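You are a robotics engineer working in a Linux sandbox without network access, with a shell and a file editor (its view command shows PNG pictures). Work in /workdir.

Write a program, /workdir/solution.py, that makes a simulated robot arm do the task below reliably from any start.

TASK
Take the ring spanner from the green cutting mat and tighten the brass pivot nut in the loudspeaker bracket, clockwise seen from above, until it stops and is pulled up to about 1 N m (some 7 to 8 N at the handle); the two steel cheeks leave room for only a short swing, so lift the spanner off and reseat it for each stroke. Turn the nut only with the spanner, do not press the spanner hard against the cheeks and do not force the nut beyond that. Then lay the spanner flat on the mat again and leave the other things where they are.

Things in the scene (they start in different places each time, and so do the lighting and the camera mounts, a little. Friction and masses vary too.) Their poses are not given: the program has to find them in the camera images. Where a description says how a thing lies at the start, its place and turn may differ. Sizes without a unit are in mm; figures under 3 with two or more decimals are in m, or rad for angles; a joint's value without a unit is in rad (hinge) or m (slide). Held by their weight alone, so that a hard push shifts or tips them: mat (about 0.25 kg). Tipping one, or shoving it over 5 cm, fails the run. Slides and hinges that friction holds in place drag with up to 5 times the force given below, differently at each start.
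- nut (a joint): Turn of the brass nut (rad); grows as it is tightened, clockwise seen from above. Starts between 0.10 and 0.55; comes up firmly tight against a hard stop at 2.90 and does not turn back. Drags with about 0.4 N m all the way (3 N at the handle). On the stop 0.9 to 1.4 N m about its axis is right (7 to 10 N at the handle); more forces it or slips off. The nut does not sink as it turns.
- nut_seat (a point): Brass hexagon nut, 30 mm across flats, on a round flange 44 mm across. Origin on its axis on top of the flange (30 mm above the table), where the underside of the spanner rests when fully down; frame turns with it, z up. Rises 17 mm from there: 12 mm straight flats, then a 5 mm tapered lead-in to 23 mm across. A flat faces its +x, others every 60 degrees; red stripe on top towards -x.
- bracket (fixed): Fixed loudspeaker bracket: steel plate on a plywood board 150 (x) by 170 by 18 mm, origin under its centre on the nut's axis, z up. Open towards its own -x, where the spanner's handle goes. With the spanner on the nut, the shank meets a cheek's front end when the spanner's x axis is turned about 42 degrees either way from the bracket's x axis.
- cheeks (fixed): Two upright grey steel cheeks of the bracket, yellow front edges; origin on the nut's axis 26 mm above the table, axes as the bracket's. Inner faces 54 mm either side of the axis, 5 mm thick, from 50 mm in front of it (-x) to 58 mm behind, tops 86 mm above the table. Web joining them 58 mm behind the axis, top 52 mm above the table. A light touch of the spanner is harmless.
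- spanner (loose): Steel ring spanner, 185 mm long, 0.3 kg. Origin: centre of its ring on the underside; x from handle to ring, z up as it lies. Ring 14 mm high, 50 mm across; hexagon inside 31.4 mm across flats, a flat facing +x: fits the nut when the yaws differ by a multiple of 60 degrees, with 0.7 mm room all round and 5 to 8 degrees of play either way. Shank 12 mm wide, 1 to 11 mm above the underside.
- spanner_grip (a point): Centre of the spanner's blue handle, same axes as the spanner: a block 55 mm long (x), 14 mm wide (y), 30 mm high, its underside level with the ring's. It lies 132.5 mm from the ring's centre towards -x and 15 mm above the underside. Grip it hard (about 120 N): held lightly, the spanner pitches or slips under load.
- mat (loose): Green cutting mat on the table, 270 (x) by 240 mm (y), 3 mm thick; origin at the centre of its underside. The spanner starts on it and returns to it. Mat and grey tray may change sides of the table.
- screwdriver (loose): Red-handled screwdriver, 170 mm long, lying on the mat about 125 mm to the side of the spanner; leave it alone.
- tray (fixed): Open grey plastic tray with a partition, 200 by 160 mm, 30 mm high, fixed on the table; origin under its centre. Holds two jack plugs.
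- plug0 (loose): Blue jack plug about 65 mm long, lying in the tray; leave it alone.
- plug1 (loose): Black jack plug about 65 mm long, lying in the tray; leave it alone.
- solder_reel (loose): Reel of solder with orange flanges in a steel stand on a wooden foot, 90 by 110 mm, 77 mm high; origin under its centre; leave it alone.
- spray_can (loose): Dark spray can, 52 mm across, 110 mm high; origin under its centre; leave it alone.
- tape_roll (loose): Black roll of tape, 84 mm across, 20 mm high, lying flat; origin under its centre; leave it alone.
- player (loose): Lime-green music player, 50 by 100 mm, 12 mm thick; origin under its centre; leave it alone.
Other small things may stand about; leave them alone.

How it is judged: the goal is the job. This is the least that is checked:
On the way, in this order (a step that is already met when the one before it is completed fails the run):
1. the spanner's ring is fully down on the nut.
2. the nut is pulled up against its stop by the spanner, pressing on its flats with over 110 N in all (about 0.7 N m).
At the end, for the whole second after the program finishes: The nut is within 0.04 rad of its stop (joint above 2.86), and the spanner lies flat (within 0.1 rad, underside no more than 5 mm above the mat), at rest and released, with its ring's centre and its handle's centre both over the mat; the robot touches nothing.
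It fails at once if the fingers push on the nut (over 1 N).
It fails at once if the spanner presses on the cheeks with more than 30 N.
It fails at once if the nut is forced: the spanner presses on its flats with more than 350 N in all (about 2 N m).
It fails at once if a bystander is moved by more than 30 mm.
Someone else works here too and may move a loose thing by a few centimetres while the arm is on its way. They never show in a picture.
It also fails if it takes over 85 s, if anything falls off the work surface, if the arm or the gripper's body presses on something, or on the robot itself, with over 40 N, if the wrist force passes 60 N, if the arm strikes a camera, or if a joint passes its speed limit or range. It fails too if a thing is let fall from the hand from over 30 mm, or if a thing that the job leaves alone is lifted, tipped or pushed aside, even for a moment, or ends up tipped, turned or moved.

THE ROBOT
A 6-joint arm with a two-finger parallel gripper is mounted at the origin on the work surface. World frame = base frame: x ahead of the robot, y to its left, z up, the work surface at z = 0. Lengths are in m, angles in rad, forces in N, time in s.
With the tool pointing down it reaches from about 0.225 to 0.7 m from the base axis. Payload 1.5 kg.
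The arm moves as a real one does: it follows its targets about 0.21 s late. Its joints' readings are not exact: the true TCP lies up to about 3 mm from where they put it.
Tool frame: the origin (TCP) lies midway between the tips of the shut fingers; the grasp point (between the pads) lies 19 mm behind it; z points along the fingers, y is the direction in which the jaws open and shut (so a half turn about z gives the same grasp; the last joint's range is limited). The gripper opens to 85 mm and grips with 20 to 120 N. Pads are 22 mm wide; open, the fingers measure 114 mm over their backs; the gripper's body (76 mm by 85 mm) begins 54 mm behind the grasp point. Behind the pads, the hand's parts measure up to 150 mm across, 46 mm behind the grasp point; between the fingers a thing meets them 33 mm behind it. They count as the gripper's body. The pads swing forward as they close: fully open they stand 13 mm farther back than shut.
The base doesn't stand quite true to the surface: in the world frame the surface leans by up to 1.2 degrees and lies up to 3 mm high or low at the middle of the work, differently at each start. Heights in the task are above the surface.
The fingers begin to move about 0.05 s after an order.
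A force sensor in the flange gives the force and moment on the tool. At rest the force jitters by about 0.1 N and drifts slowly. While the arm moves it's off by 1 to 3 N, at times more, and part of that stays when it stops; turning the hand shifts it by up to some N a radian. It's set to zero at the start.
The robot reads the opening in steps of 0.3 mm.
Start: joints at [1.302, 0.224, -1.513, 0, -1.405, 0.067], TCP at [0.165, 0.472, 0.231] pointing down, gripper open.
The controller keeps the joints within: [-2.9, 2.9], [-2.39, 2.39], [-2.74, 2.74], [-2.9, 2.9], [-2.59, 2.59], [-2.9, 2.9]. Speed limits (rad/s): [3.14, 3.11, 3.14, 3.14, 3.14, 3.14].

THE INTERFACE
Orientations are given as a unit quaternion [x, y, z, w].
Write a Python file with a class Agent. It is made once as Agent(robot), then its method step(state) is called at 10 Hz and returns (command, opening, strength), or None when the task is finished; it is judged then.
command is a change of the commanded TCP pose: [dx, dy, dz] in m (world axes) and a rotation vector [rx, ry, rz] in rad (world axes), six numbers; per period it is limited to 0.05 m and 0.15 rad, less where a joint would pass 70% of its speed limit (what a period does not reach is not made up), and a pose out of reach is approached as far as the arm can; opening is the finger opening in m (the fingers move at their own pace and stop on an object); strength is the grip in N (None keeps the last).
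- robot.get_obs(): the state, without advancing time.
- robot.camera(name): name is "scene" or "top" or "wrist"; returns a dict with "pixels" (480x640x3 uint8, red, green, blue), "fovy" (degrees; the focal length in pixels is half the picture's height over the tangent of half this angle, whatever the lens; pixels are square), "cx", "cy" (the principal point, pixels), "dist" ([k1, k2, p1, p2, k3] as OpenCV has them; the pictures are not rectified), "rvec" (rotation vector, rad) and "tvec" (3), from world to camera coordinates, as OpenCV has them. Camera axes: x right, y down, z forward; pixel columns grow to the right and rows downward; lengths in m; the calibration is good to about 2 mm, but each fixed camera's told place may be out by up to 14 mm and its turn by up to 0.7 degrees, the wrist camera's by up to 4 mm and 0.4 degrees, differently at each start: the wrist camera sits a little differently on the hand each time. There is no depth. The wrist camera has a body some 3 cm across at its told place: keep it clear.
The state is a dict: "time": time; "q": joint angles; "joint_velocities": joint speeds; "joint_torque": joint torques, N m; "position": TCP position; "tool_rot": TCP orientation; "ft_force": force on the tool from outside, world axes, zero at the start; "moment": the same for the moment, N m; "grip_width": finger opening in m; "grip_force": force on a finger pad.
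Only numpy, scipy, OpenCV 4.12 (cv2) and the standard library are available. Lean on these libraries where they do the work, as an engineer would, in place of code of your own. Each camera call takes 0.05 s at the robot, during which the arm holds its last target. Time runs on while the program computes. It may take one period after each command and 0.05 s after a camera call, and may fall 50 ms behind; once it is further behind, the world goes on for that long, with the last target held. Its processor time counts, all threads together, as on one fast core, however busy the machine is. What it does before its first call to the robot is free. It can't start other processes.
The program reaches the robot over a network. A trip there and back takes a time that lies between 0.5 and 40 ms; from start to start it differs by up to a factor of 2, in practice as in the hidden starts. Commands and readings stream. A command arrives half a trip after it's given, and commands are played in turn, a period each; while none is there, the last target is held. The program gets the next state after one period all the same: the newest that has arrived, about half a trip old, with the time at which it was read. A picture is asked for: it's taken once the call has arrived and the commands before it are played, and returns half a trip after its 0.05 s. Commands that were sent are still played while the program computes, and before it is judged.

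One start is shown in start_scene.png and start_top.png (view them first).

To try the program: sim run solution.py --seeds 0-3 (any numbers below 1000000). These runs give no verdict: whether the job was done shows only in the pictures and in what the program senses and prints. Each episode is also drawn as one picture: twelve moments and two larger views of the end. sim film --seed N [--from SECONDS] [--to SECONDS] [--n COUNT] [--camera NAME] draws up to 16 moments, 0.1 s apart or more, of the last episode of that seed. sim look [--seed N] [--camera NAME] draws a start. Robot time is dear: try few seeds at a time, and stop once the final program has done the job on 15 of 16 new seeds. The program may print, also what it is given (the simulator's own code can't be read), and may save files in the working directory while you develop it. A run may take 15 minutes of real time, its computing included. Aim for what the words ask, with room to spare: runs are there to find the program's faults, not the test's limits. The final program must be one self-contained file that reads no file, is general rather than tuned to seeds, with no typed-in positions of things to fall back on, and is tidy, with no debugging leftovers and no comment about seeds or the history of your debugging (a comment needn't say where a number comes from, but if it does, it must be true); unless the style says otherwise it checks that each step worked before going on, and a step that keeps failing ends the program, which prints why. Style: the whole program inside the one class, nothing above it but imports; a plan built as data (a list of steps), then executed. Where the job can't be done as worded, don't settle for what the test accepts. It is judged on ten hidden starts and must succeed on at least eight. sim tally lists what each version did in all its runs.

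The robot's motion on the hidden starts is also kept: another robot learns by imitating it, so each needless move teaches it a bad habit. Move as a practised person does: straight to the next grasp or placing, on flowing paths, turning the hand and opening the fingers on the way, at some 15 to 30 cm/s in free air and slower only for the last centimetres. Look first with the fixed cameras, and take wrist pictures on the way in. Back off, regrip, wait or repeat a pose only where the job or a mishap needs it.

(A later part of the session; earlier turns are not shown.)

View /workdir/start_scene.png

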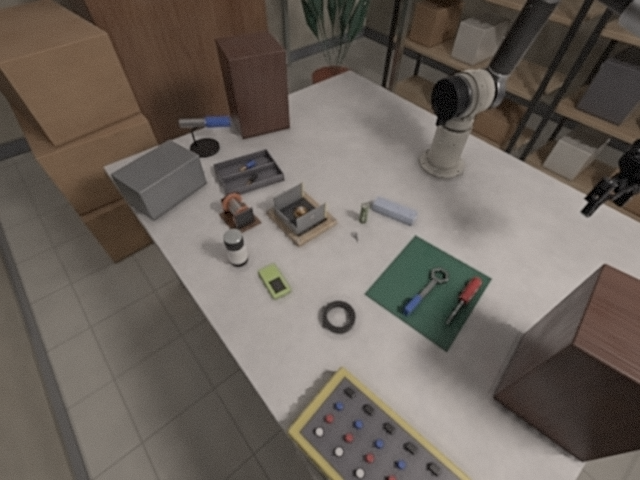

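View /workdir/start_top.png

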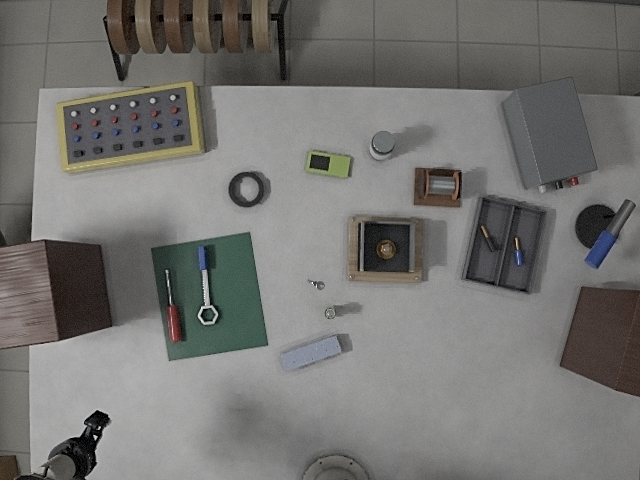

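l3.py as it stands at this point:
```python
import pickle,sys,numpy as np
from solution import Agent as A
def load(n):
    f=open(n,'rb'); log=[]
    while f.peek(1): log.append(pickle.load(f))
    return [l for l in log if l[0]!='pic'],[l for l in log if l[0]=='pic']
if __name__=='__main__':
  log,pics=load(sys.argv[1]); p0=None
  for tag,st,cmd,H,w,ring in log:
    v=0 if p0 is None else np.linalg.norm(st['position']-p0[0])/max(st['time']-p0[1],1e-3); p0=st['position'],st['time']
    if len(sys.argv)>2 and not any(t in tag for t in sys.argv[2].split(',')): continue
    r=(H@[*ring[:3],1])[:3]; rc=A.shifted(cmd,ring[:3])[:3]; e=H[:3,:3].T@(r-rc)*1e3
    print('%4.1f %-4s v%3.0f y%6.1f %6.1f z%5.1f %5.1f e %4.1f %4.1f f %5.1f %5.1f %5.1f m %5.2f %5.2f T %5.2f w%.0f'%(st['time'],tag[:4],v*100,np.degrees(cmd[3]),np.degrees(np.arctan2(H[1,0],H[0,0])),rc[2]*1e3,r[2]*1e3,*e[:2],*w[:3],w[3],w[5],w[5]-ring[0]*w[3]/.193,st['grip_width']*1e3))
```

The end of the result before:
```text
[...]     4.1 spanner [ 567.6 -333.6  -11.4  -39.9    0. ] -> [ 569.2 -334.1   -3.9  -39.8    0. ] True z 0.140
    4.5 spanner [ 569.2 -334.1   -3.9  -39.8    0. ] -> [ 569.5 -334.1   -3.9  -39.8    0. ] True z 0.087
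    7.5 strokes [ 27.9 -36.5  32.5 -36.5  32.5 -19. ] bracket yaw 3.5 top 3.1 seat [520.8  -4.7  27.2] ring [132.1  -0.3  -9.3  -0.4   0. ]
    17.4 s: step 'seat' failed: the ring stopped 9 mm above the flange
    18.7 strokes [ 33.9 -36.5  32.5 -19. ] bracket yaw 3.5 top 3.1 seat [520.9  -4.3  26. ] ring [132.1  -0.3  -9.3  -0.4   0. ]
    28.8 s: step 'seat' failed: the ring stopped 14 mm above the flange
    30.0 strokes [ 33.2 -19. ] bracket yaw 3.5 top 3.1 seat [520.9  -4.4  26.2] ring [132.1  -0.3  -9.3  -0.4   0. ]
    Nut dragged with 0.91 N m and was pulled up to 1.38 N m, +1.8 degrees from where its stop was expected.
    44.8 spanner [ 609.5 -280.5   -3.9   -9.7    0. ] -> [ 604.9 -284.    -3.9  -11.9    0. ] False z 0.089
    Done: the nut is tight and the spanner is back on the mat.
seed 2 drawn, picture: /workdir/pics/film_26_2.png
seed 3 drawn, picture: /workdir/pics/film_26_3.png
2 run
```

```bash
cd /workdir; python3 l3.py ex/g_523_-12.pkl | awk '($1>7 && $1<18) || ($1>26 && $1<29.5) || $1>35'
```

```bash
cd /workdir; python3 l3.py ex/g_579_12.pkl | awk '($1>17 && $1<19.5) || ($1>33 && $1<38.5)'
```

```text
 7.1 sigh v 16 y   0.4  -19.8 z173.2 159.2 e 35.8 -95.3 f   0.7  -0.1  -3.9 m -0.05 -0.01 T  0.02 w11
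 7.2 sigh v 18 y   6.0  -13.7 z177.2 164.3 e 29.1 -95.2 f  -0.5  -0.4  -4.4 m  0.00  0.01 T  0.01 w11
 7.3 sigh v 18 y  10.5   -7.4 z180.3 168.9 e 20.5 -88.5 f  -1.8  -0.6  -4.3 m  0.02 -0.00 T -0.01 w11
 7.4 sigh v 17 y  13.5   -1.3 z182.4 173.3 e 11.7 -74.5 f  -2.2   0.1  -4.5 m  0.04  0.01 T -0.02 w11
 7.5 seat v 14 y  15.1    6.5 z182.8 179.1 e  2.7 -43.2 f  -1.8   0.2  -4.7 m  0.08  0.02 T -0.03 w11
 7.7 seat v  9 y  16.2    9.8 z179.7 181.5 e  3.2 -31.7 f  -1.5  -0.1  -3.4 m  0.01  0.01 T -0.00 w11
 7.8 seat v  7 y  17.6   12.4 z173.1 183.0 e  6.6 -24.6 f  -2.3   0.7  -4.0 m  0.04  0.02 T -0.01 w11
 7.8 seat v  5 y  19.6   14.3 z163.4 183.2 e 11.9 -24.1 f  -2.3  -0.3  -2.9 m  0.02  0.01 T -0.00 w11
 8.0 seat v  3 y  22.2   15.8 z151.7 181.8 e 18.3 -28.4 f  -2.2   0.3  -3.3 m  0.01  0.02 T  0.01 w11
 8.1 seat v  5 y  24.8   17.3 z139.2 178.1 e 22.7 -32.1 f  -1.1  -0.1  -2.5 m  0.02 -0.00 T -0.01 w11
 8.2 seat v 11 y  27.4   19.4 z127.4 165.8 e 19.0 -33.5 f  -1.2   0.3  -3.4 m -0.01 -0.01 T  0.00 w11
 8.2 seat v 11 y  29.4   21.7 z116.7 151.9 e 13.9 -31.6 f  -2.1   1.3  -4.0 m  0.03 -0.00 T -0.02 w11
 8.3 seat v  8 y  30.8   24.3 z104.8 140.8 e 10.9 -27.8 f  -0.9   0.2  -3.2 m -0.00  0.01 T  0.01 w11
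 8.4 seat v  8 y  31.6   26.7 z 91.8 129.9 e  7.5 -20.9 f  -1.8   0.7  -3.5 m  0.01  0.01 T -0.00 w11
 8.6 seat v  8 y  31.7   28.7 z 78.7 118.9 e  4.3 -12.8 f  -1.0   0.6  -3.7 m  0.03  0.01 T -0.01 w11
 8.7 seat v  8 y  31.7   30.2 z 66.2 108.1 e  2.3 -6.5 f  -0.3   1.0  -3.1 m  0.01  0.02 T  0.01 w11
 8.8 seat v  9 y  31.7   31.1 z 56.6  97.6 e  2.4 -3.8 f  -0.8   1.4  -3.3 m -0.00  0.01 T  0.01 w11
 8.8 seat v 13 y  31.7   31.5 z 51.3  83.9 e  1.5 -1.9 f  -1.2   1.3  -4.1 m  0.02  0.01 T -0.01 w11
 8.9 seat v 13 y  31.7   31.6 z 50.2  70.6 e  0.2 -0.5 f  -0.6   0.8  -3.9 m  0.01  0.01 T -0.00 w11
 9.1 seat v 10 y  31.7   31.7 z 50.2  60.7 e -0.1 -0.0 f  -0.9   1.7  -5.0 m  0.01  0.01 T  0.00 w11
 9.2 seat v  6 y  31.7   31.7 z 49.8  54.8 e -0.1  0.2 f   0.0   0.0   0.0 m  0.00  0.00 T  0.00 w11
 9.2 seat v  3 y  31.7   31.7 z 48.3  52.3 e  0.0  0.1 f  -0.2   0.5   0.5 m -0.02  0.01 T  0.03 w11
 9.3 seat v  1 y  31.7   31.7 z 45.4  51.5 e  0.2  0.0 f  -0.3   0.9   0.3 m -0.01  0.01 T  0.02 w11
 9.4 seat v  1 y  31.7   31.7 z 41.4  50.8 e  0.3  0.0 f  -0.3   0.4   0.6 m -0.00  0.01 T  0.01 w11
 9.6 seat v  2 y  31.7   31.7 z 37.0  49.1 e  0.2  0.0 f   0.2   0.3   1.0 m -0.02  0.01 T  0.02 w11
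 9.7 seat v  3 y  31.7   31.8 z 33.0  46.2 e  0.2  0.1 f   0.2   0.3   0.2 m -0.01  0.01 T  0.02 w11
 9.8 seat v  4 y  31.7   31.8 z 30.0  42.5 e  0.1  0.2 f   0.6  -0.1   0.8 m -0.02 -0.01 T  0.01 w11
 9.8 seat v  4 y  31.7   31.7 z 28.5  38.3 e  0.0  0.2 f   0.2   0.2   0.2 m -0.02  0.00 T  0.01 w11
 9.9 seat v  4 y  31.7   31.7 z 28.2  34.5 e -0.0  0.3 f   0.5   0.2   1.1 m -0.02  0.01 T  0.02 w11
10.1 seat v  3 y  31.7   31.7 z 27.7  31.5 e  0.0  0.3 f   0.6   0.8  -0.0 m -0.01  0.01 T  0.02 w11
10.2 seat v  2 y  31.7   31.7 z 27.0  29.8 e  0.0  0.3 f   0.3   0.3   0.3 m -0.01  0.01 T  0.02 w11
10.2 seat v  1 y  31.7   31.7 z 26.2  29.1 e  0.1  0.2 f   0.0  -0.0   0.0 m -0.02  0.01 T  0.02 w11
10.3 seat v  1 y  31.7   31.7 z 25.5  28.5 e  0.2  0.1 f  -0.1   0.1   0.1 m -0.02  0.01 T  0.02 w11
10.4 seat v  1 y  31.7   31.7 z 24.8  27.8 e  0.2  0.1 f  -0.3   0.7   0.1 m -0.01  0.01 T  0.02 w11
10.6 seat v  1 y  31.7   31.7 z 24.0  27.0 e  0.2  0.1 f   0.1   0.7   0.2 m -0.02  0.01 T  0.02 w11
10.7 seat v  1 y  31.7   31.7 z 23.3  26.2 e  0.2  0.2 f   0.0   0.8  -0.3 m -0.02  0.01 T  0.02 w11
10.8 seat v  1 y  31.7   31.7 z 22.5  25.5 e  0.2  0.2 f   0.5   0.1  -0.2 m -0.02  0.01 T  0.02 w11
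10.8 seat v  1 y  31.7   31.7 z 21.8  24.8 e  0.2  0.2 f   0.3   0.4   0.7 m -0.01  0.01 T  0.02 w11
10.9 seat v  1 y  31.7   31.7 z 21.1  24.2 e  0.3  0.0 f   0.0   0.9   1.8 m -0.00  0.03 T  0.03 w11
11.1 stro v  1 y  31.7   31.7 z 22.8  23.6 e  0.5 -0.1 f  -0.3   0.6   3.3 m -0.02  0.03 T  0.04 w11
11.2 stro v  1 y  31.5   31.7 z 24.6  23.0 e  0.7 -0.1 f  -0.4   0.1   4.4 m -0.03  0.03 T  0.05 w11
11.2 stro v  0 y  30.5   31.7 z 24.6  22.8 e  0.7 -0.1 f  -0.5   0.6   4.9 m -0.06  0.01 T  0.05 w11
11.3 stro v  0 y  28.4   31.6 z 24.6  22.8 e  0.7 -0.3 f  -0.3   1.1   4.7 m  0.07  0.11 T  0.06 w11
11.4 stro v  1 y  25.3   31.2 z 24.6  22.6 e  1.0 -0.5 f  -0.1   1.5   4.5 m  0.05  0.12 T  0.09 w11
11.6 stro v  3 y  21.4   30.1 z 24.6  22.9 e  0.8 -0.5 f   0.7   0.2   4.4 m  0.01  0.07 T  0.07 w11
11.7 stro v  4 y  17.1   28.2 z 24.6  23.3 e  0.5 -0.4 f   1.4   0.2   3.0 m  0.14  0.18 T  0.09 w11
11.8 stro v  6 y  12.7   25.5 z 24.6  23.5 e  0.5 -0.3 f   5.3   0.3   1.6 m  0.13  0.29 T  0.20 w11
11.8 stro v  8 y   8.3   22.1 z 24.6  23.9 e  0.6 -0.7 f   6.0  -4.3  -0.2 m -0.82  0.52 T  1.08 w11
11.9 stro v  9 y   3.9   18.2 z 24.6  24.0 e  0.6 -0.9 f   9.2  -3.5  -1.0 m -0.62  0.60 T  1.02 w11
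12.1 stro v  9 y  -0.5   14.0 z 24.6  24.1 e  0.7 -1.0 f   6.7  -3.9  -0.7 m -0.48  0.66 T  0.99 w11
12.2 stro v 10 y  -4.9    9.7 z 24.6  24.1 e  0.7 -0.9 f   6.6  -3.4  -0.0 m -0.42  0.69 T  0.98 w11
12.2 stro v 10 y  -9.2    5.4 z 24.6  24.1 e  0.7 -0.9 f   6.4  -2.9   1.0 m -0.33  0.74 T  0.96 w11
12.3 stro v 10 y -13.6    1.0 z 24.6  24.1 e  0.7 -0.9 f   5.1  -2.1   0.7 m -0.24  0.80 T  0.96 w11
12.4 stro v 10 y -18.0   -3.4 z 24.6  24.2 e  0.7 -1.0 f   9.6  -1.9  -0.3 m -0.10  0.86 T  0.92 w11
12.6 stro v 10 y -22.3   -7.7 z 24.6  24.7 e  0.7 -1.2 f  13.9  -1.2  -1.8 m  0.07  0.96 T  0.91 w11
12.7 stro v 10 y -26.2  -12.0 z 24.6  25.8 e  0.8 -1.2 f  12.5  -1.3  -4.2 m  0.11  1.03 T  0.95 w11
12.8 stro v 10 y -29.3  -16.4 z 24.6  25.7 e  0.8 -1.2 f   9.8  -0.7  -3.1 m  0.18  1.08 T  0.96 w11
12.8 stro v 10 y -31.4  -20.6 z 24.6  25.4 e  0.7 -1.1 f   6.4  -0.7  -1.7 m  0.16  1.06 T  0.95 w11
12.9 stro v  9 y -32.4  -24.4 z 24.6  25.4 e  0.7 -1.0 f   7.2   0.5  -0.7 m  0.22  1.09 T  0.94 w11
13.1 stro v  7 y -32.7  -27.5 z 24.6  25.3 e  0.6 -0.9 f   6.0   0.1  -0.6 m  0.23  1.10 T  0.94 w11
13.2 stro v  5 y -32.7  -29.7 z 24.6  25.3 e  0.6 -0.8 f   6.7  -0.1  -0.6 m  0.22  1.08 T  0.93 w11
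13.2 stro v  3 y -32.7  -31.1 z 24.6  25.4 e  0.6 -0.8 f   7.0  -1.0  -0.6 m  0.17  1.04 T  0.92 w11
13.3 stro v  2 y -32.7  -31.7 z 24.6  25.3 e  0.5 -0.8 f   6.5  -0.2  -0.4 m  0.24  1.09 T  0.93 w11
13.4 stro v  1 y -31.8  -32.0 z 24.6  25.4 e  0.5 -0.8 f   6.5   0.1  -0.6 m  0.28  1.13 T  0.94 w11
13.6 stro v  0 y -28.7  -32.1 z 24.6  25.4 e  0.5 -0.8 f   6.5   0.5  -0.5 m  0.28  1.12 T  0.93 w11
13.7 stro v  0 y -25.6  -32.0 z 25.5  25.4 e  0.5 -0.7 f   6.9   0.1  -0.6 m  0.17  0.99 T  0.87 w11
13.8 stro v  1 y -24.8  -30.7 z 29.4  25.2 e  0.6  1.7 f   4.5  -3.5   1.1 m -0.32  0.08 T  0.30 w11
13.8 stro v  4 y -24.8  -28.6 z 35.6  24.5 e  0.7  2.3 f   8.0  -3.0   0.4 m -0.39 -0.16 T  0.10 w11
13.9 stro v  5 y -24.8  -26.5 z 41.9  25.7 e  0.7  2.3 f   7.1  -1.0  -1.3 m -0.20 -0.06 T  0.07 w11
14.1 stro v  4 y -24.8  -25.4 z 45.8  29.0 e  0.6  2.2 f   5.5  -1.0  -1.2 m -0.16 -0.05 T  0.06 w11
14.2 seat v  5 y -24.3  -24.9 z 46.6  33.6 e  0.3  2.1 f   9.2  -1.1  -1.5 m -0.14 -0.02 T  0.08 w11
14.2 seat v  5 y -22.2  -24.6 z 46.6  37.6 e -1.1  1.4 f   1.9   0.4  -0.2 m  0.09  0.07 T  0.01 w11
14.3 seat v  4 y -17.8  -24.3 z 46.6  40.5 e -2.8  0.5 f   3.4   0.1   0.1 m  0.03  0.02 T -0.00 w11
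14.4 seat v  3 y -11.4  -23.5 z 46.6  42.8 e -3.0  0.6 f   0.6   0.2  -1.0 m  0.03  0.02 T -0.00 w11
14.6 seat v  5 y  -3.2  -21.3 z 46.6  46.3 e  0.0  2.5 f   0.9   0.3  -0.3 m  0.05 -0.00 T -0.04 w11
14.7 seat v  8 y   5.8  -17.3 z 46.6  47.8 e  1.7  3.6 f   1.6  -0.1   0.5 m  0.05  0.01 T -0.02 w11
14.8 seat v 13 y  14.8  -11.5 z 46.6  47.4 e  1.7  3.8 f   0.5   1.5  -0.3 m  0.02  0.01 T -0.01 w11
14.8 seat v 17 y  22.9   -4.3 z 46.6  47.5 e  2.6  3.4 f  -0.2  -1.0   1.0 m -0.00  0.01 T  0.01 w11
14.9 seat v 19 y  29.4    3.7 z 46.6  47.8 e  3.0  2.2 f   0.6   0.8  -0.3 m -0.02  0.01 T  0.02 w11
15.1 seat v 19 y  33.7   11.9 z 46.6  47.7 e  1.2  1.6 f  -1.5  -0.5  -0.3 m -0.03  0.01 T  0.03 w11
15.2 seat v 18 y  35.9   19.5 z 46.6  48.3 e  1.7  1.0 f   1.4   0.3   1.3 m -0.05  0.01 T  0.04 w11
15.2 seat v 15 y  36.3   25.8 z 46.6  48.4 e  1.6  0.4 f  -0.1   0.6  -0.3 m -0.06  0.01 T  0.05 w11
15.3 seat v 11 y  36.3   30.4 z 46.6  48.2 e  1.2  0.1 f   0.6   0.5  -0.5 m -0.06  0.02 T  0.05 w11
15.4 seat v  6 y  36.3   33.1 z 46.6  48.0 e  0.9  0.0 f  -0.0   0.3  -0.1 m -0.05  0.01 T  0.05 w11
15.6 seat v  3 y  36.3   34.5 z 46.6  47.9 e  0.6  0.2 f   0.6   0.6  -0.6 m -0.01  0.01 T  0.02 w11
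15.7 seat v  2 y  36.3   35.1 z 46.3  47.8 e  0.5 -0.3 f   0.0   0.0   0.0 m  0.00  0.00 T  0.00 w11
15.8 seat v  1 y  36.3   35.3 z 44.8  47.6 e  0.4 -0.8 f   0.0  -0.5  -0.6 m -0.01 -0.00 T  0.01 w11
15.8 seat v  1 y  36.3   35.4 z 41.8  47.3 e  0.2 -1.1 f  -0.4  -0.5  -0.5 m -0.01 -0.02 T -0.01 w11
15.9 seat v  1 y  36.3   35.5 z 37.8  46.6 e -0.2 -1.1 f  -0.5  -0.5   0.0 m -0.01 -0.01 T -0.00 w11
16.1 seat v  1 y  36.3   35.5 z 33.4  45.0 e -0.9 -0.8 f  -1.0  -0.5  -1.0 m -0.00 -0.00 T  0.00 w11
16.1 seat v  2 y  36.3   35.5 z 29.4  43.2 e -0.0 -1.7 f  -1.3  -0.2  -0.4 m -0.00 -0.01 T -0.01 w11
16.2 seat v  3 y  36.3   35.5 z 26.5  40.7 e  1.5 -3.1 f  -1.2  -0.0   0.5 m  0.01 -0.02 T -0.02 w11
16.4 seat v  4 y  36.3   35.5 z 24.9  37.0 e  1.7 -3.1 f  -2.9   2.3   3.3 m  0.64  0.40 T -0.03 w11
16.4 seat v  5 y  36.0   35.6 z 28.6  32.2 e  0.3 -1.0 f  -6.1   3.4   9.5 m  0.82  0.49 T -0.07 w11
16.6 seat v  4 y  35.6   35.6 z 33.5  28.4 e -0.2  0.4 f  -0.6   2.4  -0.5 m  0.55  0.39 T  0.02 w11
16.6 seat v  1 y  35.6   35.5 z 39.9  27.3 e -0.1  0.3 f  -0.3   3.7   0.1 m  0.72  0.51 T  0.01 w11
16.8 seat v  0 y  35.6   35.2 z 52.4  27.3 e  0.1 -0.3 f   0.4   4.4  -0.4 m  0.96  0.72 T  0.06 w11
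16.9 seat v  2 y  35.6   35.0 z 70.2  28.9 e -0.0 -0.2 f  10.6   5.2  -4.8 m  1.02  0.76 T  0.06 w11
16.9 seat v  7 y  35.6   34.9 z 91.1  35.4 e  0.1 -0.4 f  10.2   5.6  -3.2 m  1.03  0.74 T  0.04 w11
17.1 seat v 11 y  35.6   34.7 z112.1  45.9 e -1.0 -0.3 f  -0.3   0.7  -1.6 m  0.07 -0.00 T -0.05 w11
17.1 seat v 16 y  35.6   34.6 z129.8  61.9 e -0.7 -0.7 f  -0.3   0.0  -2.2 m -0.00 -0.00 T -0.00 w11
17.2 seat v 19 y  35.6   34.6 z142.3  81.1 e -0.5 -1.3 f  -1.1  -1.2  -2.5 m -0.00 -0.02 T -0.02 w11
17.4 sigh v 20 y  35.3   34.5 z149.1 100.9 e -0.6 -1.1 f  -0.9  -0.5  -0.8 m  0.00 -0.00 T -0.01 w11
17.4 sigh v 17 y  34.2   34.5 z152.3 118.3 e -1.8  2.3 f  -0.6  -1.0  -1.8 m -0.02 -0.01 T  0.00 w11
17.6 sigh v 13 y  32.0   34.5 z156.0 131.6 e -3.9  9.2 f  -1.1  -0.2  -0.9 m  0.01 -0.02 T -0.03 w11
17.6 sigh v  9 y  29.0   34.3 z161.1 141.5 e -6.0 17.7 f  -1.1  -0.9  -0.9 m -0.00 -0.01 T -0.01 w11
17.8 sigh v  5 y  25.6   33.2 z166.9 148.3 e -7.2 26.0 f  -0.7  -0.4  -1.3 m  0.03 -0.00 T -0.03 w11
17.9 sigh v  5 y  22.2   31.2 z172.7 156.1 e -7.1 29.9 f  -1.1   1.7  -0.5 m  0.02 -0.00 T -0.02 w11
17.9 sigh v  5 y  19.2   28.5 z177.8 162.8 e -6.1 29.4 f  -1.6  -0.1  -0.8 m -0.00 -0.01 T -0.01 w11
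26.1 seat v 20 y  33.7   10.2 z 47.3  48.6 e  0.4 -2.0 f  -1.4   1.2  -0.9 m -0.01  0.00 T  0.01 w11
26.2 seat v 18 y  35.9   17.9 z 47.3  49.1 e  0.5 -2.5 f   1.2   0.2   0.6 m -0.03 -0.02 T  0.01 w11
26.3 seat v 15 y  36.4   24.3 z 47.3  49.3 e  0.6 -3.0 f   1.1   0.0   0.6 m -0.03 -0.00 T  0.02 w11
26.4 seat v 11 y  36.4   29.0 z 47.3  49.1 e  0.1 -3.2 f   1.0  -1.8   0.3 m -0.05 -0.01 T  0.02 w11
26.5 seat v  6 y  36.4   31.7 z 47.3  49.0 e -0.3 -3.3 f   0.9  -0.2   0.1 m -0.04  0.00 T  0.03 w11
26.6 seat v  3 y  36.4   33.1 z 47.3  48.9 e -0.6 -3.1 f   0.1   0.5   1.1 m -0.00 -0.01 T -0.01 w11
26.7 seat v  2 y  36.4   33.8 z 47.3  48.7 e -0.3 -3.5 f   0.7   0.3   0.5 m  0.00 -0.00 T -0.00 w11
26.8 seat v  1 y  36.4   34.1 z 47.3  48.4 e -0.0 -3.8 f   0.5   0.3   0.5 m  0.01 -0.00 T -0.01 w11
26.9 seat v  1 y  36.4   34.2 z 47.3  48.0 e  0.0 -3.9 f   0.3  -0.1   0.8 m  0.00 -0.01 T -0.01 w11
27.0 seat v  0 y  36.4   34.2 z 47.3  47.9 e  0.1 -4.1 f   0.4  -0.3   0.7 m -0.01 -0.01 T -0.01 w11
27.1 seat v  0 y  36.4   34.3 z 47.3  47.8 e  0.1 -4.3 f   0.1  -0.1   0.8 m  0.00 -0.01 T -0.02 w11
27.2 seat v  0 y  36.4   34.3 z 47.0  47.8 e  0.1 -4.4 f   0.0   0.0   0.0 m  0.00  0.00 T  0.00 w11
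27.3 seat v  0 y  36.4   34.3 z 45.4  47.8 e  0.1 -4.4 f  -0.1   0.2   0.1 m -0.00  0.00 T  0.00 w11
27.4 seat v  0 y  36.4   34.3 z 42.5  47.7 e -0.0 -4.4 f   0.1   0.2   0.3 m -0.01  0.01 T  0.01 w11
27.5 seat v  0 y  36.4   34.3 z 38.5  47.2 e -0.3 -4.3 f  -0.0   0.2   0.1 m -0.01  0.00 T  0.01 w11
27.6 seat v  1 y  36.4   34.3 z 34.1  45.9 e -0.6 -4.1 f  -0.2   0.3  -0.7 m  0.02  0.02 T  0.00 w11
27.7 seat v  3 y  36.4   34.3 z 30.1  44.3 e  0.8 -5.3 f  -0.5  -0.6   0.5 m -0.00 -0.00 T -0.00 w11
27.8 seat v  3 y  36.4   34.3 z 27.1  41.9 e  2.2 -6.4 f  -0.6  -0.3   0.7 m -0.03 -0.01 T  0.01 w11
27.9 seat v  4 y  35.3   34.3 z 32.3  38.0 e  1.2 -3.3 f  -2.1  -0.4  10.1 m  0.12  0.02 T -0.06 w11
28.0 seat v  3 y  34.3   34.3 z 38.7  34.9 e  0.5 -0.2 f  -1.2   1.4  12.8 m  0.48  0.17 T -0.15 w11
28.1 seat v  2 y  34.3   34.1 z 44.9  33.3 e  0.5 -0.9 f  -1.5   0.9  14.0 m  0.32  0.10 T -0.12 w11
28.2 seat v  0 y  34.3   33.4 z 56.9  33.2 e  0.5 -2.2 f   0.4   1.8  13.8 m  0.57  0.24 T -0.15 w11
28.3 seat v  2 y  34.3   32.8 z 73.9  34.7 e  0.1 -3.0 f   1.4   0.5   8.6 m  0.30  0.11 T -0.10 w11
28.4 seat v  6 y  34.3   32.5 z 93.7  39.5 e -1.1 -2.6 f   0.2   0.5  -1.0 m  0.03  0.01 T -0.01 w11
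28.5 seat v 12 y  34.3   32.4 z113.6  51.5 e -1.0 -3.0 f   0.3   0.8  -0.8 m  0.00  0.00 T -0.00 w11
28.6 seat v 17 y  34.3   32.3 z130.6  68.4 e  0.1 -4.1 f   0.3   0.3  -1.6 m -0.01  0.01 T  0.01 w11
28.7 seat v 18 y  34.3   32.3 z142.6  86.6 e  0.1 -4.4 f   0.5   1.0  -0.4 m  0.01  0.01 T -0.00 w11
28.8 sigh v 19 y  34.0   32.2 z149.2 105.3 e -0.2 -4.0 f   0.0   0.4   1.3 m  0.01  0.00 T -0.01 w11
28.9 sigh v 17 y  32.7   32.2 z152.8 122.0 e -1.6 -0.1 f   0.8   0.2  -0.5 m -0.01  0.01 T  0.01 w11
29.0 sigh v 13 y  30.3   32.2 z157.3 134.8 e -4.0  7.7 f  -0.2  -0.3   0.4 m  0.00  0.00 T -0.00 w11
29.1 sigh v  8 y  26.9   31.8 z163.4 144.0 e -6.0 17.4 f  -0.0   0.3   0.2 m  0.03  0.00 T -0.01 w11
29.2 sigh v  4 y  23.1   30.5 z170.4 150.5 e -7.9 26.4 f  -0.1   0.9  -0.9 m  0.07  0.00 T -0.04 w11
29.3 sigh v  7 y  19.7   28.2 z176.5 159.1 e -6.5 28.3 f   0.4   0.3   1.3 m -0.02  0.01 T  0.02 w11
29.4 sigh v  4 y  17.2   25.2 z180.9 164.8 e -6.8 26.1 f  -0.1   0.3   1.2 m  0.00  0.02 T  0.02 w11
35.1 pull v  6 y  18.6   29.2 z 21.1  18.0 e -0.6 -3.5 f  -1.5   6.6   7.7 m  1.28  1.17 T  0.30 w11
35.2 pull v  7 y  14.3   25.9 z 21.1  18.2 e -0.4 -4.1 f  -3.5   1.7   5.7 m  0.41  1.42 T  1.14 w11
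35.3 pull v  8 y  10.1   22.1 z 21.1  18.3 e -0.4 -4.4 f  -2.1   2.4   6.6 m  0.61  1.49 T  1.08 w11
35.4 pull v  9 y   5.8   18.1 z 21.1  18.4 e -0.3 -4.5 f  -2.8   3.3   5.9 m  0.72  1.55 T  1.05 w11
35.5 pull v 10 y   1.6   13.9 z 21.1  18.4 e -0.3 -4.4 f  -3.1   3.5   5.2 m  0.76  1.55 T  1.03 w11
35.6 pull v 10 y  -2.6    9.6 z 21.1  18.4 e -0.2 -4.4 f  -3.8   2.4   4.8 m  0.80  1.56 T  1.01 w11
35.7 pull v 10 y  -6.4    5.4 z 21.1  18.5 e -0.2 -4.4 f  -3.1   2.5   6.0 m  0.85  1.59 T  1.00 w11
35.8 pull v 10 y  -9.4    1.2 z 21.1  18.5 e -0.2 -4.3 f  -3.9   3.6   6.5 m  0.90  1.61 T  1.00 w11
35.9 pull v  9 y -11.4   -2.9 z 21.1  18.6 e -0.1 -4.3 f  -4.0   4.3   5.8 m  0.93  1.60 T  0.96 w11
36.0 pull v  8 y -12.4   -6.5 z 21.1  18.8 e -0.1 -4.2 f  -1.3   4.0   5.3 m  0.98  1.60 T  0.93 w11
36.1 pull v  7 y -12.6   -9.5 z 21.1  19.2 e -0.1 -4.2 f   2.8   4.3   4.2 m  1.06  1.62 T  0.89 w11
36.2 pull v  5 y -12.6  -11.6 z 21.1  19.9 e -0.0 -4.2 f   3.8   3.8   2.2 m  1.04  1.61 T  0.90 w11
36.3 pull v  3 y -12.6  -12.9 z 21.1  20.4 e  0.0 -4.1 f   4.6   3.9   0.4 m  1.03  1.60 T  0.90 w11
36.4 pull v  1 y -12.6  -13.5 z 21.1  20.7 e  0.1 -4.1 f   4.4   4.3  -0.0 m  1.07  1.65 T  0.92 w11
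36.5 pull v  1 y -12.8  -13.8 z 21.1  20.8 e  0.1 -4.2 f   4.5   4.4  -0.5 m  1.09  1.66 T  0.92 w11
36.6 pull v  0 y -12.9  -13.9 z 21.1  20.9 e  0.1 -4.2 f   4.5   4.3  -0.6 m  1.09  1.68 T  0.93 w11
36.7 pull v  0 y -13.0  -13.9 z 21.1  20.9 e  0.1 -4.3 f   4.8   4.5  -0.8 m  1.11  1.69 T  0.93 w11
36.8 pull v  0 y -13.1  -14.1 z 21.1  21.0 e  0.1 -4.3 f   4.8   4.3  -0.8 m  1.10  1.68 T  0.93 w11
36.9 pull v  0 y -13.3  -14.2 z 21.1  21.0 e  0.1 -4.2 f   4.4   4.0  -1.1 m  1.10  1.68 T  0.93 w11
37.0 pull v  0 y -13.4  -14.3 z 21.1  20.9 e  0.1 -4.3 f   4.9   4.5  -0.4 m  1.11  1.68 T  0.92 w11
37.1 pull v  0 y -13.5  -14.4 z 21.1  20.8 e  0.1 -4.3 f   5.1   4.7  -0.2 m  1.12  1.70 T  0.93 w11
37.2 pull v  0 y -13.7  -14.5 z 21.1  20.8 e  0.1 -4.3 f   4.6   4.7   0.2 m  1.13  1.69 T  0.92 w11
37.3 pull v  0 y -13.8  -14.7 z 21.1  20.8 e  0.1 -4.3 f   4.6   4.8   0.7 m  1.13  1.70 T  0.92 w11
37.4 pull v  0 y -13.9  -14.8 z 21.1  20.8 e  0.1 -4.3 f   4.2   4.5   0.7 m  1.13  1.69 T  0.92 w11
37.5 pull v  0 y -14.1  -14.9 z 21.1  20.8 e  0.1 -4.3 f   4.7   4.6   0.6 m  1.15  1.70 T  0.92 w11
37.6 pull v  0 y -14.2  -15.0 z 21.1  20.8 e  0.1 -4.3 f   4.4   4.4   0.1 m  1.13  1.70 T  0.93 w11
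37.7 pull v  0 y -14.3  -15.2 z 21.1  20.8 e  0.1 -4.3 f   4.0   4.0   0.3 m  1.13  1.70 T  0.92 w11
37.8 pull v  0 y -14.4  -15.3 z 21.1  20.8 e  0.1 -4.3 f   3.6   4.3   0.3 m  1.14  1.70 T  0.92 w11
37.9 pull v  0 y -14.6  -15.5 z 21.1  20.8 e  0.1 -4.3 f   3.6   4.2  -0.1 m  1.07  1.67 T  0.94 w11
38.0 pull v  0 y -14.7  -15.6 z 21.1  20.8 e  0.1 -4.3 f   3.5   3.9   0.3 m  1.10  1.68 T  0.93 w11
38.1 pull v  0 y -14.8  -15.7 z 21.1  20.7 e  0.1 -4.3 f   3.3   4.2  -0.2 m  1.09  1.68 T  0.93 w11
38.2 pull v  0 y -15.0  -15.9 z 21.1  20.7 e  0.1 -4.3 f   3.6   3.5   0.3 m  1.08  1.67 T  0.93 w11
38.3 pull v  0 y -15.1  -16.0 z 21.1  20.7 e  0.1 -4.3 f   3.5   3.5   0.3 m  1.09  1.68 T  0.94 w11
38.4 pull v  0 y -15.2  -16.1 z 21.1  20.7 e  0.1 -4.3 f   3.7   3.9   0.2 m  1.08  1.68 T  0.93 w11
38.5 pull v  0 y -15.4  -16.2 z 21.1  20.7 e  0.1 -4.2 f   3.5   3.5   0.8 m  1.09  1.68 T  0.93 w11
38.6 pull v  0 y -15.5  -16.4 z 21.1  20.7 e  0.1 -4.2 f   3.7   3.5   0.7 m  1.10  1.68 T  0.92 w11
38.7 pull v  0 y -15.6  -16.5 z 21.1  20.7 e  0.1 -4.2 f   3.5   4.1   0.6 m  1.11  1.68 T  0.92 w11
38.8 pull v  0 y -15.7  -16.6 z 21.1  20.7 e  0.1 -4.2 f   3.1   4.1   0.5 m  1.10  1.68 T  0.93 w11
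38.9 pull v  0 y -15.9  -16.8 z 21.1  20.7 e  0.1 -4.2 f   2.7   3.8   0.3 m  1.10  1.69 T  0.94 w11
39.0 pull v  0 y -15.2  -16.9 z 21.1  20.7 e  0.1 -4.3 f   3.3   3.5   0.8 m  0.94  1.72 T  1.07 w11
39.1 pull v  0 y -12.8  -17.0 z 21.1  20.7 e  0.1 -4.3 f   2.9   3.6   1.2 m  0.89  1.74 T  1.13 w11
39.2 pull v  1 y -10.3  -17.2 z 22.0  20.7 e  0.1 -4.1 f   1.2   1.0   1.0 m  0.38  1.64 T  1.38 w11
39.3 pull v  0 y  -9.7  -16.3 z 25.9  20.7 e  0.1 -2.4 f   3.0   3.1   1.0 m  0.70  1.10 T  0.62 w11
39.4 lay  v  3 y  -9.7  -14.7 z 34.3  20.2 e  0.2 -1.5 f  -1.5   3.7   2.7 m  0.84  0.80 T  0.23 w11
39.5 lay  v  4 y  -9.7  -13.2 z 50.9  20.7 e  0.7 -1.5 f  -1.5   4.7   0.7 m  1.04  0.78 T  0.07 w11
39.7 lay  v  4 y  -9.7  -12.0 z 72.8  27.0 e  0.8 -1.7 f   4.9   5.0  -1.4 m  1.04  0.76 T  0.05 w11
39.8 lay  v  6 y  -9.7  -11.8 z 94.4  33.3 e  0.7 -1.9 f   6.4   4.2  -2.9 m  1.00  0.73 T  0.04 w11
39.9 lay  v 13 y  -9.7  -11.9 z112.3  44.5 e -2.4 -2.4 f  -1.1  -1.2  -1.7 m -0.06 -0.02 T  0.02 w11
40.0 lay  v 18 y  -9.7  -11.9 z122.3  62.9 e -5.3  3.1 f   0.9  -0.5  -0.4 m  0.00  0.00 T -0.00 w11
40.1 lay  v 20 y  -9.7  -11.9 z123.7  83.2 e -11.2 14.3 f   1.1  -0.2  -1.1 m  0.01 -0.00 T -0.01 w11
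40.2 lay  v 17 y  -9.7  -11.8 z122.4 100.5 e -19.5 29.5 f   0.3  -0.5   0.1 m  0.05 -0.00 T -0.04 w11
40.3 lay  v 13 y  -9.7  -11.7 z120.8 111.8 e -28.3 45.5 f  -0.6   0.8   0.2 m  0.08  0.01 T -0.05 w11
40.4 lay  v 14 y  -9.7  -11.8 z119.1 118.9 e -35.1 58.3 f  -0.6  -0.0  -0.6 m  0.05  0.01 T -0.03 w11
40.5 lay  v 18 y  -9.7  -11.8 z117.3 122.8 e -39.1 67.0 f   0.8   0.1  -0.3 m  0.04 -0.00 T -0.03 w11
40.6 lay  v 22 y  -9.7  -11.8 z115.6 122.3 e -41.6 71.4 f  -0.1  -0.9  -0.2 m  0.03  0.01 T -0.01 w11
40.7 lay  v 25 y  -9.7  -11.9 z113.8 120.7 e -42.9 73.2 f  -0.6  -0.5   0.4 m  0.02  0.01 T -0.00 w11
40.8 lay  v 26 y  -9.7  -11.9 z112.0 119.2 e -43.2 73.8 f   0.0   0.1   0.4 m  0.01 -0.00 T -0.01 w11
40.9 lay  v 27 y  -9.7  -11.9 z110.3 117.7 e -42.8 73.8 f  -0.5  -0.2   0.5 m  0.00 -0.00 T -0.01 w11
41.0 lay  v 27 y  -9.7  -11.9 z107.8 116.1 e -41.1 71.2 f   0.6  -1.1   0.9 m -0.01 -0.02 T -0.01 w11
41.1 lay  v 27 y  -9.7  -11.9 z102.0 114.4 e -37.2 64.3 f  -0.3  -0.1  -0.3 m -0.00  0.00 T  0.01 w11
41.2 lay  v 26 y  -9.7  -12.0 z 92.1 112.6 e -30.6 52.6 f   1.3  -0.0   0.0 m -0.01 -0.00 T  0.00 w11
41.3 lay  v 24 y  -9.7  -12.0 z 78.6 109.6 e -22.0 37.2 f   1.1  -1.1   0.9 m -0.04 -0.01 T  0.02 w11
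41.4 lay  v 20 y  -9.7  -12.0 z 62.6 103.6 e -13.8 21.2 f   1.2  -1.6   0.8 m -0.06 -0.01 T  0.03 w11
41.5 lay  v 16 y  -9.7  -12.0 z 45.6  93.5 e -9.4  9.2 f   0.4  -1.5   0.6 m -0.07 -0.01 T  0.03 w11
41.6 lay  v 15 y  -9.7  -12.0 z 29.7  81.0 e -4.9  1.8 f   1.2  -0.1   1.2 m -0.05 -0.01 T  0.03 w11
41.7 lay  v 15 y  -9.7  -11.9 z 16.6  67.4 e -0.9 -2.1 f  -0.9  -1.4  -0.6 m -0.03 -0.00 T  0.02 w11
41.8 lay  v 15 y  -9.7  -11.9 z  7.6  53.9 e  2.9 -4.0 f   1.5  -1.0   0.5 m -0.02 -0.01 T  0.01 w11
41.9 lay  v 16 y  -9.7  -11.9 z  3.0  38.2 e  2.9 -4.2 f   0.4  -1.8   0.5 m -0.01 -0.01 T -0.01 w11
42.0 lay  v 14 y  -9.7  -11.8 z  1.7  23.7 e  1.9 -4.1 f   0.0   0.0   0.0 m  0.00  0.00 T  0.00 w11
42.1 lay  v 11 y  -9.7  -11.8 z  1.0  13.0 e  0.8 -4.3 f  -0.1  -0.6  -0.9 m -0.02 -0.01 T  0.00 w11
42.2 lay  v  6 y  -9.7  -11.8 z  0.3   6.9 e  0.5 -4.4 f  -0.8  -0.4  -0.4 m -0.02 -0.01 T  0.00 w11
42.3 lay  v  3 y  -9.7  -11.8 z -0.4   4.2 e  0.5 -4.5 f  -0.8  -0.1  -0.2 m -0.01 -0.01 T -0.00 w11
42.4 lay  v  1 y  -9.7  -11.8 z -1.2   2.8 e  0.5 -4.6 f  -0.2   0.4  -0.0 m -0.00 -0.01 T -0.01 w11
42.5 lay  v  1 y  -9.7  -11.8 z -1.9   1.7 e  0.4 -4.6 f  -0.2   0.4  -0.0 m  0.00  0.01 T  0.00 w11
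42.6 lay  v  1 y  -9.7  -11.8 z -2.6   0.7 e  0.3 -4.6 f   0.0   0.6   0.4 m -0.00 -0.01 T -0.00 w11
42.7 lay  v  1 y  -9.7  -11.8 z -3.3  -0.2 e  0.2 -4.6 f  -0.7   0.6   0.4 m  0.00 -0.00 T -0.01 w11
42.8 lay  v  1 y  -9.7  -11.8 z -4.0  -1.0 e  0.2 -4.6 f  -0.4   0.3   0.1 m -0.01 -0.02 T -0.02 w11
42.9 lay  v  1 y  -9.7  -11.8 z -4.7  -1.8 e  0.1 -4.6 f  -0.2  -0.1  -0.0 m -0.02 -0.02 T -0.00 w11
43.0 lay  v  1 y  -9.7  -11.8 z -5.4  -2.5 e  0.1 -4.6 f  -0.4  -0.4   0.1 m -0.01 -0.01 T  0.00 w11
43.1 lay  v  1 y  -9.7  -11.8 z -6.1  -3.3 e  0.1 -4.6 f  -0.4   0.1  -0.1 m -0.01 -0.01 T -0.00 w11
43.2 lay  v  1 y  -9.7  -11.8 z -6.8  -4.0 e  0.1 -4.6 f  -0.3   0.3   0.9 m -0.01 -0.01 T -0.01 w11
43.3 lay  v  1 y  -9.7  -11.8 z -7.5  -4.7 e  0.1 -4.6 f  -0.5   0.1   1.1 m -0.00 -0.01 T -0.01 w11
43.4 lay  v  1 y  -9.7  -11.8 z -8.3  -5.4 e  0.1 -4.6 f  -0.8  -0.4   0.6 m -0.00 -0.01 T -0.01 w11
43.5 let  v  0 y  -9.7  -11.8 z -8.3  -5.7 e  0.1 -4.6 f  -1.7   1.0   9.3 m  0.28 -0.02 T -0.21 w11
43.6 let  v  0 y  -9.7  -11.8 z -8.3  -5.8 e  0.3 -4.7 f  -2.2  -0.1   6.7 m  0.07 -0.00 T -0.05 w13
43.7 let  v  1 y  -9.7  -11.8 z -8.3  -6.2 e  0.6 -4.8 f  -1.9  -0.9   2.5 m -0.03 -0.02 T  0.00 w16
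43.8 let  v  1 y  -9.7  -11.8 z -8.3  -7.1 e  0.8 -4.8 f  -1.2  -0.3   3.4 m -0.02 -0.01 T  0.01 w19
43.9 let  v  0 y  -9.7  -11.8 z -5.9  -7.4 e  0.7 -4.8 f  -1.3   0.1   3.4 m -0.02 -0.01 T  0.00 w34
44.0 let  v  0 y  -9.7  -11.8 z  5.3  -7.4 e  0.8 -4.7 f  -1.3   0.2   3.7 m -0.01 -0.02 T -0.01 w36
44.1 let  v  0 y  -9.7  -11.8 z 25.0  -7.4 e  1.1 -4.8 f  -1.1  -0.2   3.6 m -0.01 -0.02 T -0.01 w36
44.2 let  v  1 y  -9.7  -11.8 z 48.5  -7.1 e  0.7 -4.6 f  -0.2  -0.4   2.4 m -0.02 -0.02 T -0.01 w36
44.3 let  v  9 y  -9.7  -11.8 z 68.2   0.1 e -2.1 -3.9 f   0.2  -0.1   2.0 m -0.00 -0.01 T -0.01 w36
44.4 let  v 17 y  -9.7  -11.8 z 79.4  17.4 e -2.8 -3.8 f   0.2  -0.3   3.0 m -0.01 -0.01 T  0.00 w36
44.5 let  v 21 y  -9.7  -11.8 z 81.7  38.7 e -2.0 -4.0 f   0.6   0.2   2.7 m -0.01 -0.01 T -0.00 w36
44.6 let  v 18 y  -9.7  -11.8 z 81.7  57.3 e -1.8 -4.2 f  -0.8   0.0   3.2 m -0.00 -0.00 T -0.00 w36
44.7 let  v 13 y  -9.7  -11.8 z 81.7  70.2 e -1.5 -4.3 f  -0.4  -0.7   3.3 m -0.00 -0.02 T -0.01 w36
44.8 let  v  7 y  -9.7  -11.8 z 81.7  76.9 e -0.9 -4.5 f   0.5   0.3   3.5 m -0.01 -0.01 T -0.00 w36
```

```text
17.1 seat v 19 y  14.5   -7.6 z 50.1  49.9 e  0.2  0.9 f  -0.9  -0.4  -1.4 m -0.01 -0.01 T -0.00 w11
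17.2 seat v 18 y  16.7    0.0 z 50.1  50.2 e  0.6  0.4 f   0.5   0.8  -0.8 m -0.04 -0.00 T  0.03 w11
17.3 seat v 15 y  17.1    6.4 z 50.1  50.4 e  0.0  0.1 f   0.1   0.5   0.3 m -0.06 -0.02 T  0.02 w11
17.4 seat v 11 y  17.1   11.0 z 50.1  50.5 e -1.8  0.1 f   0.0  -0.3  -1.4 m -0.04 -0.01 T  0.02 w11
17.5 seat v  6 y  17.1   13.7 z 50.1  50.5 e -3.0  0.4 f   0.5   0.4  -0.1 m -0.04  0.00 T  0.03 w11
17.6 seat v  3 y  17.1   15.0 z 50.1  50.7 e -2.9  0.6 f   0.1  -0.2  -0.0 m -0.01  0.00 T  0.01 w11
17.7 seat v  2 y  17.1   15.7 z 49.8  50.8 e -1.8 -0.0 f   0.0   0.0   0.0 m  0.00  0.00 T  0.00 w11
17.8 seat v  1 y  17.1   16.0 z 48.3  50.7 e -1.0 -0.6 f   0.0   0.3   0.4 m  0.01  0.00 T -0.00 w11
17.9 seat v  1 y  17.1   16.1 z 45.3  50.5 e -0.7 -1.1 f  -0.3   0.1   0.3 m  0.01  0.00 T -0.01 w11
18.0 seat v  1 y  17.1   16.1 z 41.3  50.0 e -0.4 -1.4 f  -0.1  -0.4   0.8 m  0.02  0.02 T  0.00 w11
18.1 seat v  1 y  17.1   16.1 z 36.9  49.0 e  0.2 -1.8 f   0.3   0.4   0.8 m  0.00  0.01 T  0.01 w11
18.2 seat v  2 y  17.1   16.1 z 32.9  47.2 e  1.3 -2.2 f   0.6   0.1   1.4 m  0.00  0.01 T  0.01 w11
18.3 seat v  3 y  17.1   16.2 z 30.0  44.7 e  2.7 -2.7 f   0.3   0.1   0.7 m  0.02  0.00 T -0.01 w11
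18.4 seat v  4 y  17.1   16.2 z 28.4  40.9 e  2.9 -2.5 f  -1.5   3.4   5.4 m  0.73  0.46 T -0.04 w11
18.5 seat v  5 y  16.7   16.3 z 32.2  36.1 e  0.6 -0.9 f  -5.1   4.6  10.1 m  1.08  0.66 T -0.08 w11
18.6 seat v  3 y  16.3   16.3 z 37.2  33.1 e -0.2  0.1 f  -3.4   4.0  -0.6 m  0.89  0.67 T  0.06 w11
18.7 seat v  2 y  16.3   16.3 z 43.4  31.2 e -0.3  0.1 f  -0.1   4.2   1.4 m  0.93  0.67 T  0.03 w11
18.8 seat v  0 y  16.3   16.0 z 55.6  31.2 e -0.0 -0.5 f  -0.3   6.0   1.9 m  1.24  0.89 T  0.04 w11
18.9 seat v  1 y  16.3   15.8 z 72.8  32.1 e -0.2 -0.8 f   6.3   7.4  -0.8 m  1.51  1.05 T  0.02 w11
19.0 seat v  6 y  16.3   15.7 z 93.0  38.2 e  0.0 -1.0 f   6.8   7.5  -2.5 m  1.53  1.05 T  0.00 w11
19.1 seat v 11 y  16.3   15.4 z113.1  48.6 e -1.0 -1.7 f   0.7  -1.3  -0.6 m -0.00  0.01 T  0.02 w11
19.2 seat v 16 y  16.3   15.3 z130.4  64.1 e -0.7 -1.7 f   0.4  -0.6  -0.7 m  0.06  0.01 T -0.03 w11
19.3 seat v 19 y  16.3   15.3 z142.5  82.7 e -0.3 -2.0 f  -0.2  -0.7  -0.7 m  0.04 -0.00 T -0.03 w11
19.4 sigh v 19 y  16.1   15.3 z149.1 101.8 e -0.3 -1.4 f   0.5   0.6  -0.9 m  0.02  0.01 T -0.00 w11
33.1 seat v  1 y  -2.8   -6.2 z179.7 184.3 e  3.1 -9.0 f  -0.6  -0.2   0.7 m -0.02  0.01 T  0.03 w11
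33.2 seat v  0 y  -0.9   -6.2 z173.4 184.1 e  7.2 -14.2 f  -0.6  -0.4   0.5 m -0.02  0.01 T  0.02 w11
33.3 seat v  0 y   1.7   -5.8 z164.1 184.1 e 13.4 -20.8 f  -0.6  -0.4   0.6 m -0.02 -0.01 T  0.01 w11
33.4 seat v  3 y   5.0   -4.6 z152.8 181.5 e 17.7 -27.3 f   0.1  -0.4   0.0 m -0.03  0.01 T  0.03 w11
33.5 seat v  6 y   8.4   -2.8 z140.8 174.0 e 18.4 -31.3 f   0.0  -0.5   0.8 m -0.00  0.00 T  0.00 w11
33.6 seat v  6 y  11.7   -0.4 z129.6 165.8 e 18.5 -33.7 f  -0.0  -0.4   0.7 m -0.01  0.02 T  0.02 w11
33.7 seat v  6 y  14.3    2.5 z119.2 155.7 e 15.6 -34.1 f  -0.1  -0.4   0.8 m -0.00  0.03 T  0.03 w11
33.8 seat v  7 y  16.1    5.5 z107.6 144.5 e 11.4 -31.9 f   0.1  -0.2   0.4 m -0.02  0.01 T  0.02 w11
33.9 seat v  7 y  17.1    8.5 z 94.7 133.4 e  7.3 -25.2 f  -0.8  -0.5   0.5 m -0.00  0.01 T  0.02 w11
34.0 seat v  7 y  17.3   11.0 z 81.6 122.5 e  4.1 -17.1 f   0.7  -1.0   0.4 m  0.01  0.04 T  0.03 w11
34.1 seat v  8 y  17.3   12.9 z 69.2 110.9 e  1.7 -11.2 f   1.5   0.3   1.2 m -0.01  0.02 T  0.02 w11
34.2 seat v 11 y  17.3   14.1 z 59.5  97.5 e -1.6 -7.0 f  -0.4   0.5   0.4 m  0.05  0.02 T -0.01 w11
34.3 seat v 11 y  17.3   14.7 z 54.2  87.7 e  2.1 -6.3 f   2.0  -0.4   1.4 m -0.02  0.01 T  0.02 w11
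34.4 seat v 12 y  17.3   14.9 z 53.1  75.7 e  2.3 -5.7 f   1.1   0.0  -0.0 m -0.00  0.03 T  0.04 w11
34.5 seat v 11 y  17.3   15.0 z 53.1  64.5 e  0.6 -5.0 f   0.9   0.1  -0.8 m  0.01  0.00 T -0.01 w11
34.6 seat v  6 y  17.3   15.1 z 53.1  58.0 e  0.2 -4.8 f   0.5   0.8  -0.4 m  0.00  0.00 T -0.00 w11
34.7 seat v  3 y  17.3   15.1 z 53.1  55.5 e  0.4 -4.8 f   0.6   0.3  -0.6 m -0.00  0.01 T  0.02 w11
34.8 seat v  1 y  17.3   15.1 z 53.1  54.7 e  0.5 -4.8 f   0.3  -0.4   0.0 m  0.00 -0.00 T -0.01 w11
34.9 seat v  0 y  17.3   15.1 z 53.1  54.4 e  0.5 -4.8 f   0.3  -0.4  -0.0 m  0.00  0.01 T  0.01 w11
35.0 seat v  0 y  17.3   15.1 z 53.1  54.1 e  0.4 -4.8 f   0.1  -0.0   0.2 m  0.00  0.01 T  0.01 w11
35.1 seat v  0 y  17.3   15.1 z 53.1  53.9 e  0.4 -4.7 f   0.3  -0.4   0.1 m  0.02  0.01 T -0.00 w11
35.2 seat v  0 y  17.3   15.1 z 53.1  53.8 e  0.3 -4.7 f   0.3  -0.2   0.1 m  0.00  0.00 T  0.00 w11
35.3 seat v  0 y  17.3   15.1 z 52.8  53.8 e  0.3 -4.7 f   0.0   0.0   0.0 m  0.00  0.00 T  0.00 w11
35.4 seat v  0 y  17.3   15.1 z 51.2  53.7 e  0.2 -4.7 f   0.1  -0.1  -0.2 m -0.00  0.00 T  0.00 w11
35.5 seat v  0 y  17.3   15.1 z 48.3  53.6 e  0.2 -4.7 f   0.3  -0.2   0.1 m -0.00  0.01 T  0.01 w11
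35.6 seat v  1 y  17.3   15.1 z 44.3  53.1 e  0.2 -4.7 f   0.1  -0.2  -0.0 m -0.01  0.00 T  0.01 w11
35.7 seat v  1 y  17.3   15.1 z 39.9  51.7 e  0.2 -4.7 f   1.2  -0.1  -0.2 m -0.01  0.01 T  0.02 w11
35.8 seat v  3 y  17.3   15.1 z 35.9  49.0 e  0.1 -4.7 f   1.0   0.3   1.1 m -0.03  0.00 T  0.02 w11
35.9 seat v  4 y  17.3   15.1 z 33.0  45.3 e  0.0 -4.7 f   0.7  -0.4   0.2 m -0.01  0.02 T  0.02 w11
36.0 seat v  4 y  17.3   15.1 z 31.4  41.2 e -0.0 -4.6 f   0.9   0.3   0.4 m -0.01  0.02 T  0.02 w11
36.1 seat v  4 y  17.3   15.1 z 31.1  37.5 e  0.1 -4.6 f  -1.0   0.7   3.0 m  0.04  0.01 T -0.02 w11
36.2 pull v  2 y  17.3   15.1 z 33.9  35.7 e  1.3 -4.9 f  -1.9   0.7   9.6 m  0.15  0.06 T -0.04 w11
36.3 pull v  1 y  17.1   15.1 z 36.7  34.8 e  2.0 -5.1 f  -2.9   0.8  12.6 m  0.20  0.08 T -0.06 w11
36.4 pull v  0 y  16.1   15.1 z 36.7  34.7 e  2.2 -5.1 f  -2.7   0.9  12.9 m  0.21  0.07 T -0.07 w11
36.5 pull v  0 y  14.0   15.1 z 36.7  34.7 e  2.2 -5.1 f  -3.0   0.8  13.1 m  0.21  0.08 T -0.07 w11
36.6 pull v  1 y  11.0   14.8 z 36.7  34.7 e  2.4 -5.3 f  -2.6   0.1  12.8 m  0.24  0.09 T -0.07 w11
36.7 pull v  2 y   7.3   13.8 z 36.7  35.5 e  3.1 -5.6 f  -2.2   0.3  11.6 m  0.15  0.07 T -0.03 w11
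36.8 pull v  4 y   3.1   11.9 z 36.7  35.7 e  3.2 -5.8 f   0.0  -0.4  10.0 m  0.06  0.01 T -0.03 w11
36.9 pull v  6 y  -1.1    9.2 z 36.7  35.8 e  3.2 -6.0 f  -1.3  -1.8  10.0 m  0.01 -0.04 T -0.04 w11
37.0 pull v  7 y  -5.4    5.8 z 36.7  35.9 e  3.3 -6.2 f  -0.8  -0.7  10.0 m -0.02 -0.06 T -0.04 w11
37.1 pull v  8 y  -9.6    2.0 z 36.7  36.0 e  3.4 -6.2 f  -0.2  -1.3  10.3 m -0.04 -0.06 T -0.03 w11
37.2 pull v  9 y -13.9   -2.1 z 36.7  36.1 e  3.6 -6.0 f  -0.2  -3.1   9.7 m -0.10 -0.10 T -0.04 w11
37.3 pull v  9 y -18.1   -6.2 z 36.7  36.1 e  3.0 -6.0 f   1.2  -2.3  10.1 m -0.05 -0.10 T -0.07 w11
37.4 pull v  9 y -22.3  -10.4 z 36.7  36.2 e  1.7 -6.1 f  -0.3  -0.2   8.9 m -0.01 -0.07 T -0.06 w11
37.5 pull v 10 y -26.0  -14.7 z 36.7  36.6 e  1.4 -6.1 f  -0.2  -2.5   7.2 m -0.03 -0.07 T -0.05 w11
37.6 pull v 10 y -29.0  -18.9 z 36.7  36.5 e  1.3 -6.1 f  -0.2  -3.0   8.6 m -0.01 -0.05 T -0.05 w11
37.7 pull v  9 y -31.0  -22.9 z 36.7  36.6 e  1.4 -6.0 f  -1.5  -2.8   8.2 m -0.03 -0.07 T -0.05 w11
37.8 pull v  8 y -32.0  -26.6 z 36.7  36.6 e  1.5 -5.8 f  -1.4  -1.5   8.7 m -0.06 -0.10 T -0.06 w11
37.9 pull v  7 y -32.2  -29.5 z 36.7  36.6 e  1.5 -5.6 f  -1.7  -2.7   9.2 m -0.07 -0.11 T -0.06 w11
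38.0 pull v  5 y -32.2  -31.7 z 36.7  36.6 e  1.4 -5.5 f  -1.6  -2.7   8.9 m -0.08 -0.12 T -0.06 w11
38.1 pull v  3 y -32.2  -32.9 z 36.7  36.6 e  1.4 -5.4 f  -0.8  -2.8   8.6 m -0.07 -0.11 T -0.06 w11
38.2 pull v  1 y -32.2  -33.6 z 36.7  36.6 e  1.4 -5.5 f  -0.9  -2.3   7.9 m -0.05 -0.09 T -0.05 w11
38.3 pull v  1 y -33.0  -33.8 z 36.2  36.6 e  0.7 -2.8 f  -1.1  -2.7   8.2 m -0.02 -0.07 T -0.06 w11
38.4 pull v  0 y -33.8  -33.9 z 36.9  36.6 e  0.1 -0.1 f  -1.1  -2.2   8.4 m -0.01 -0.05 T -0.05 w11
```

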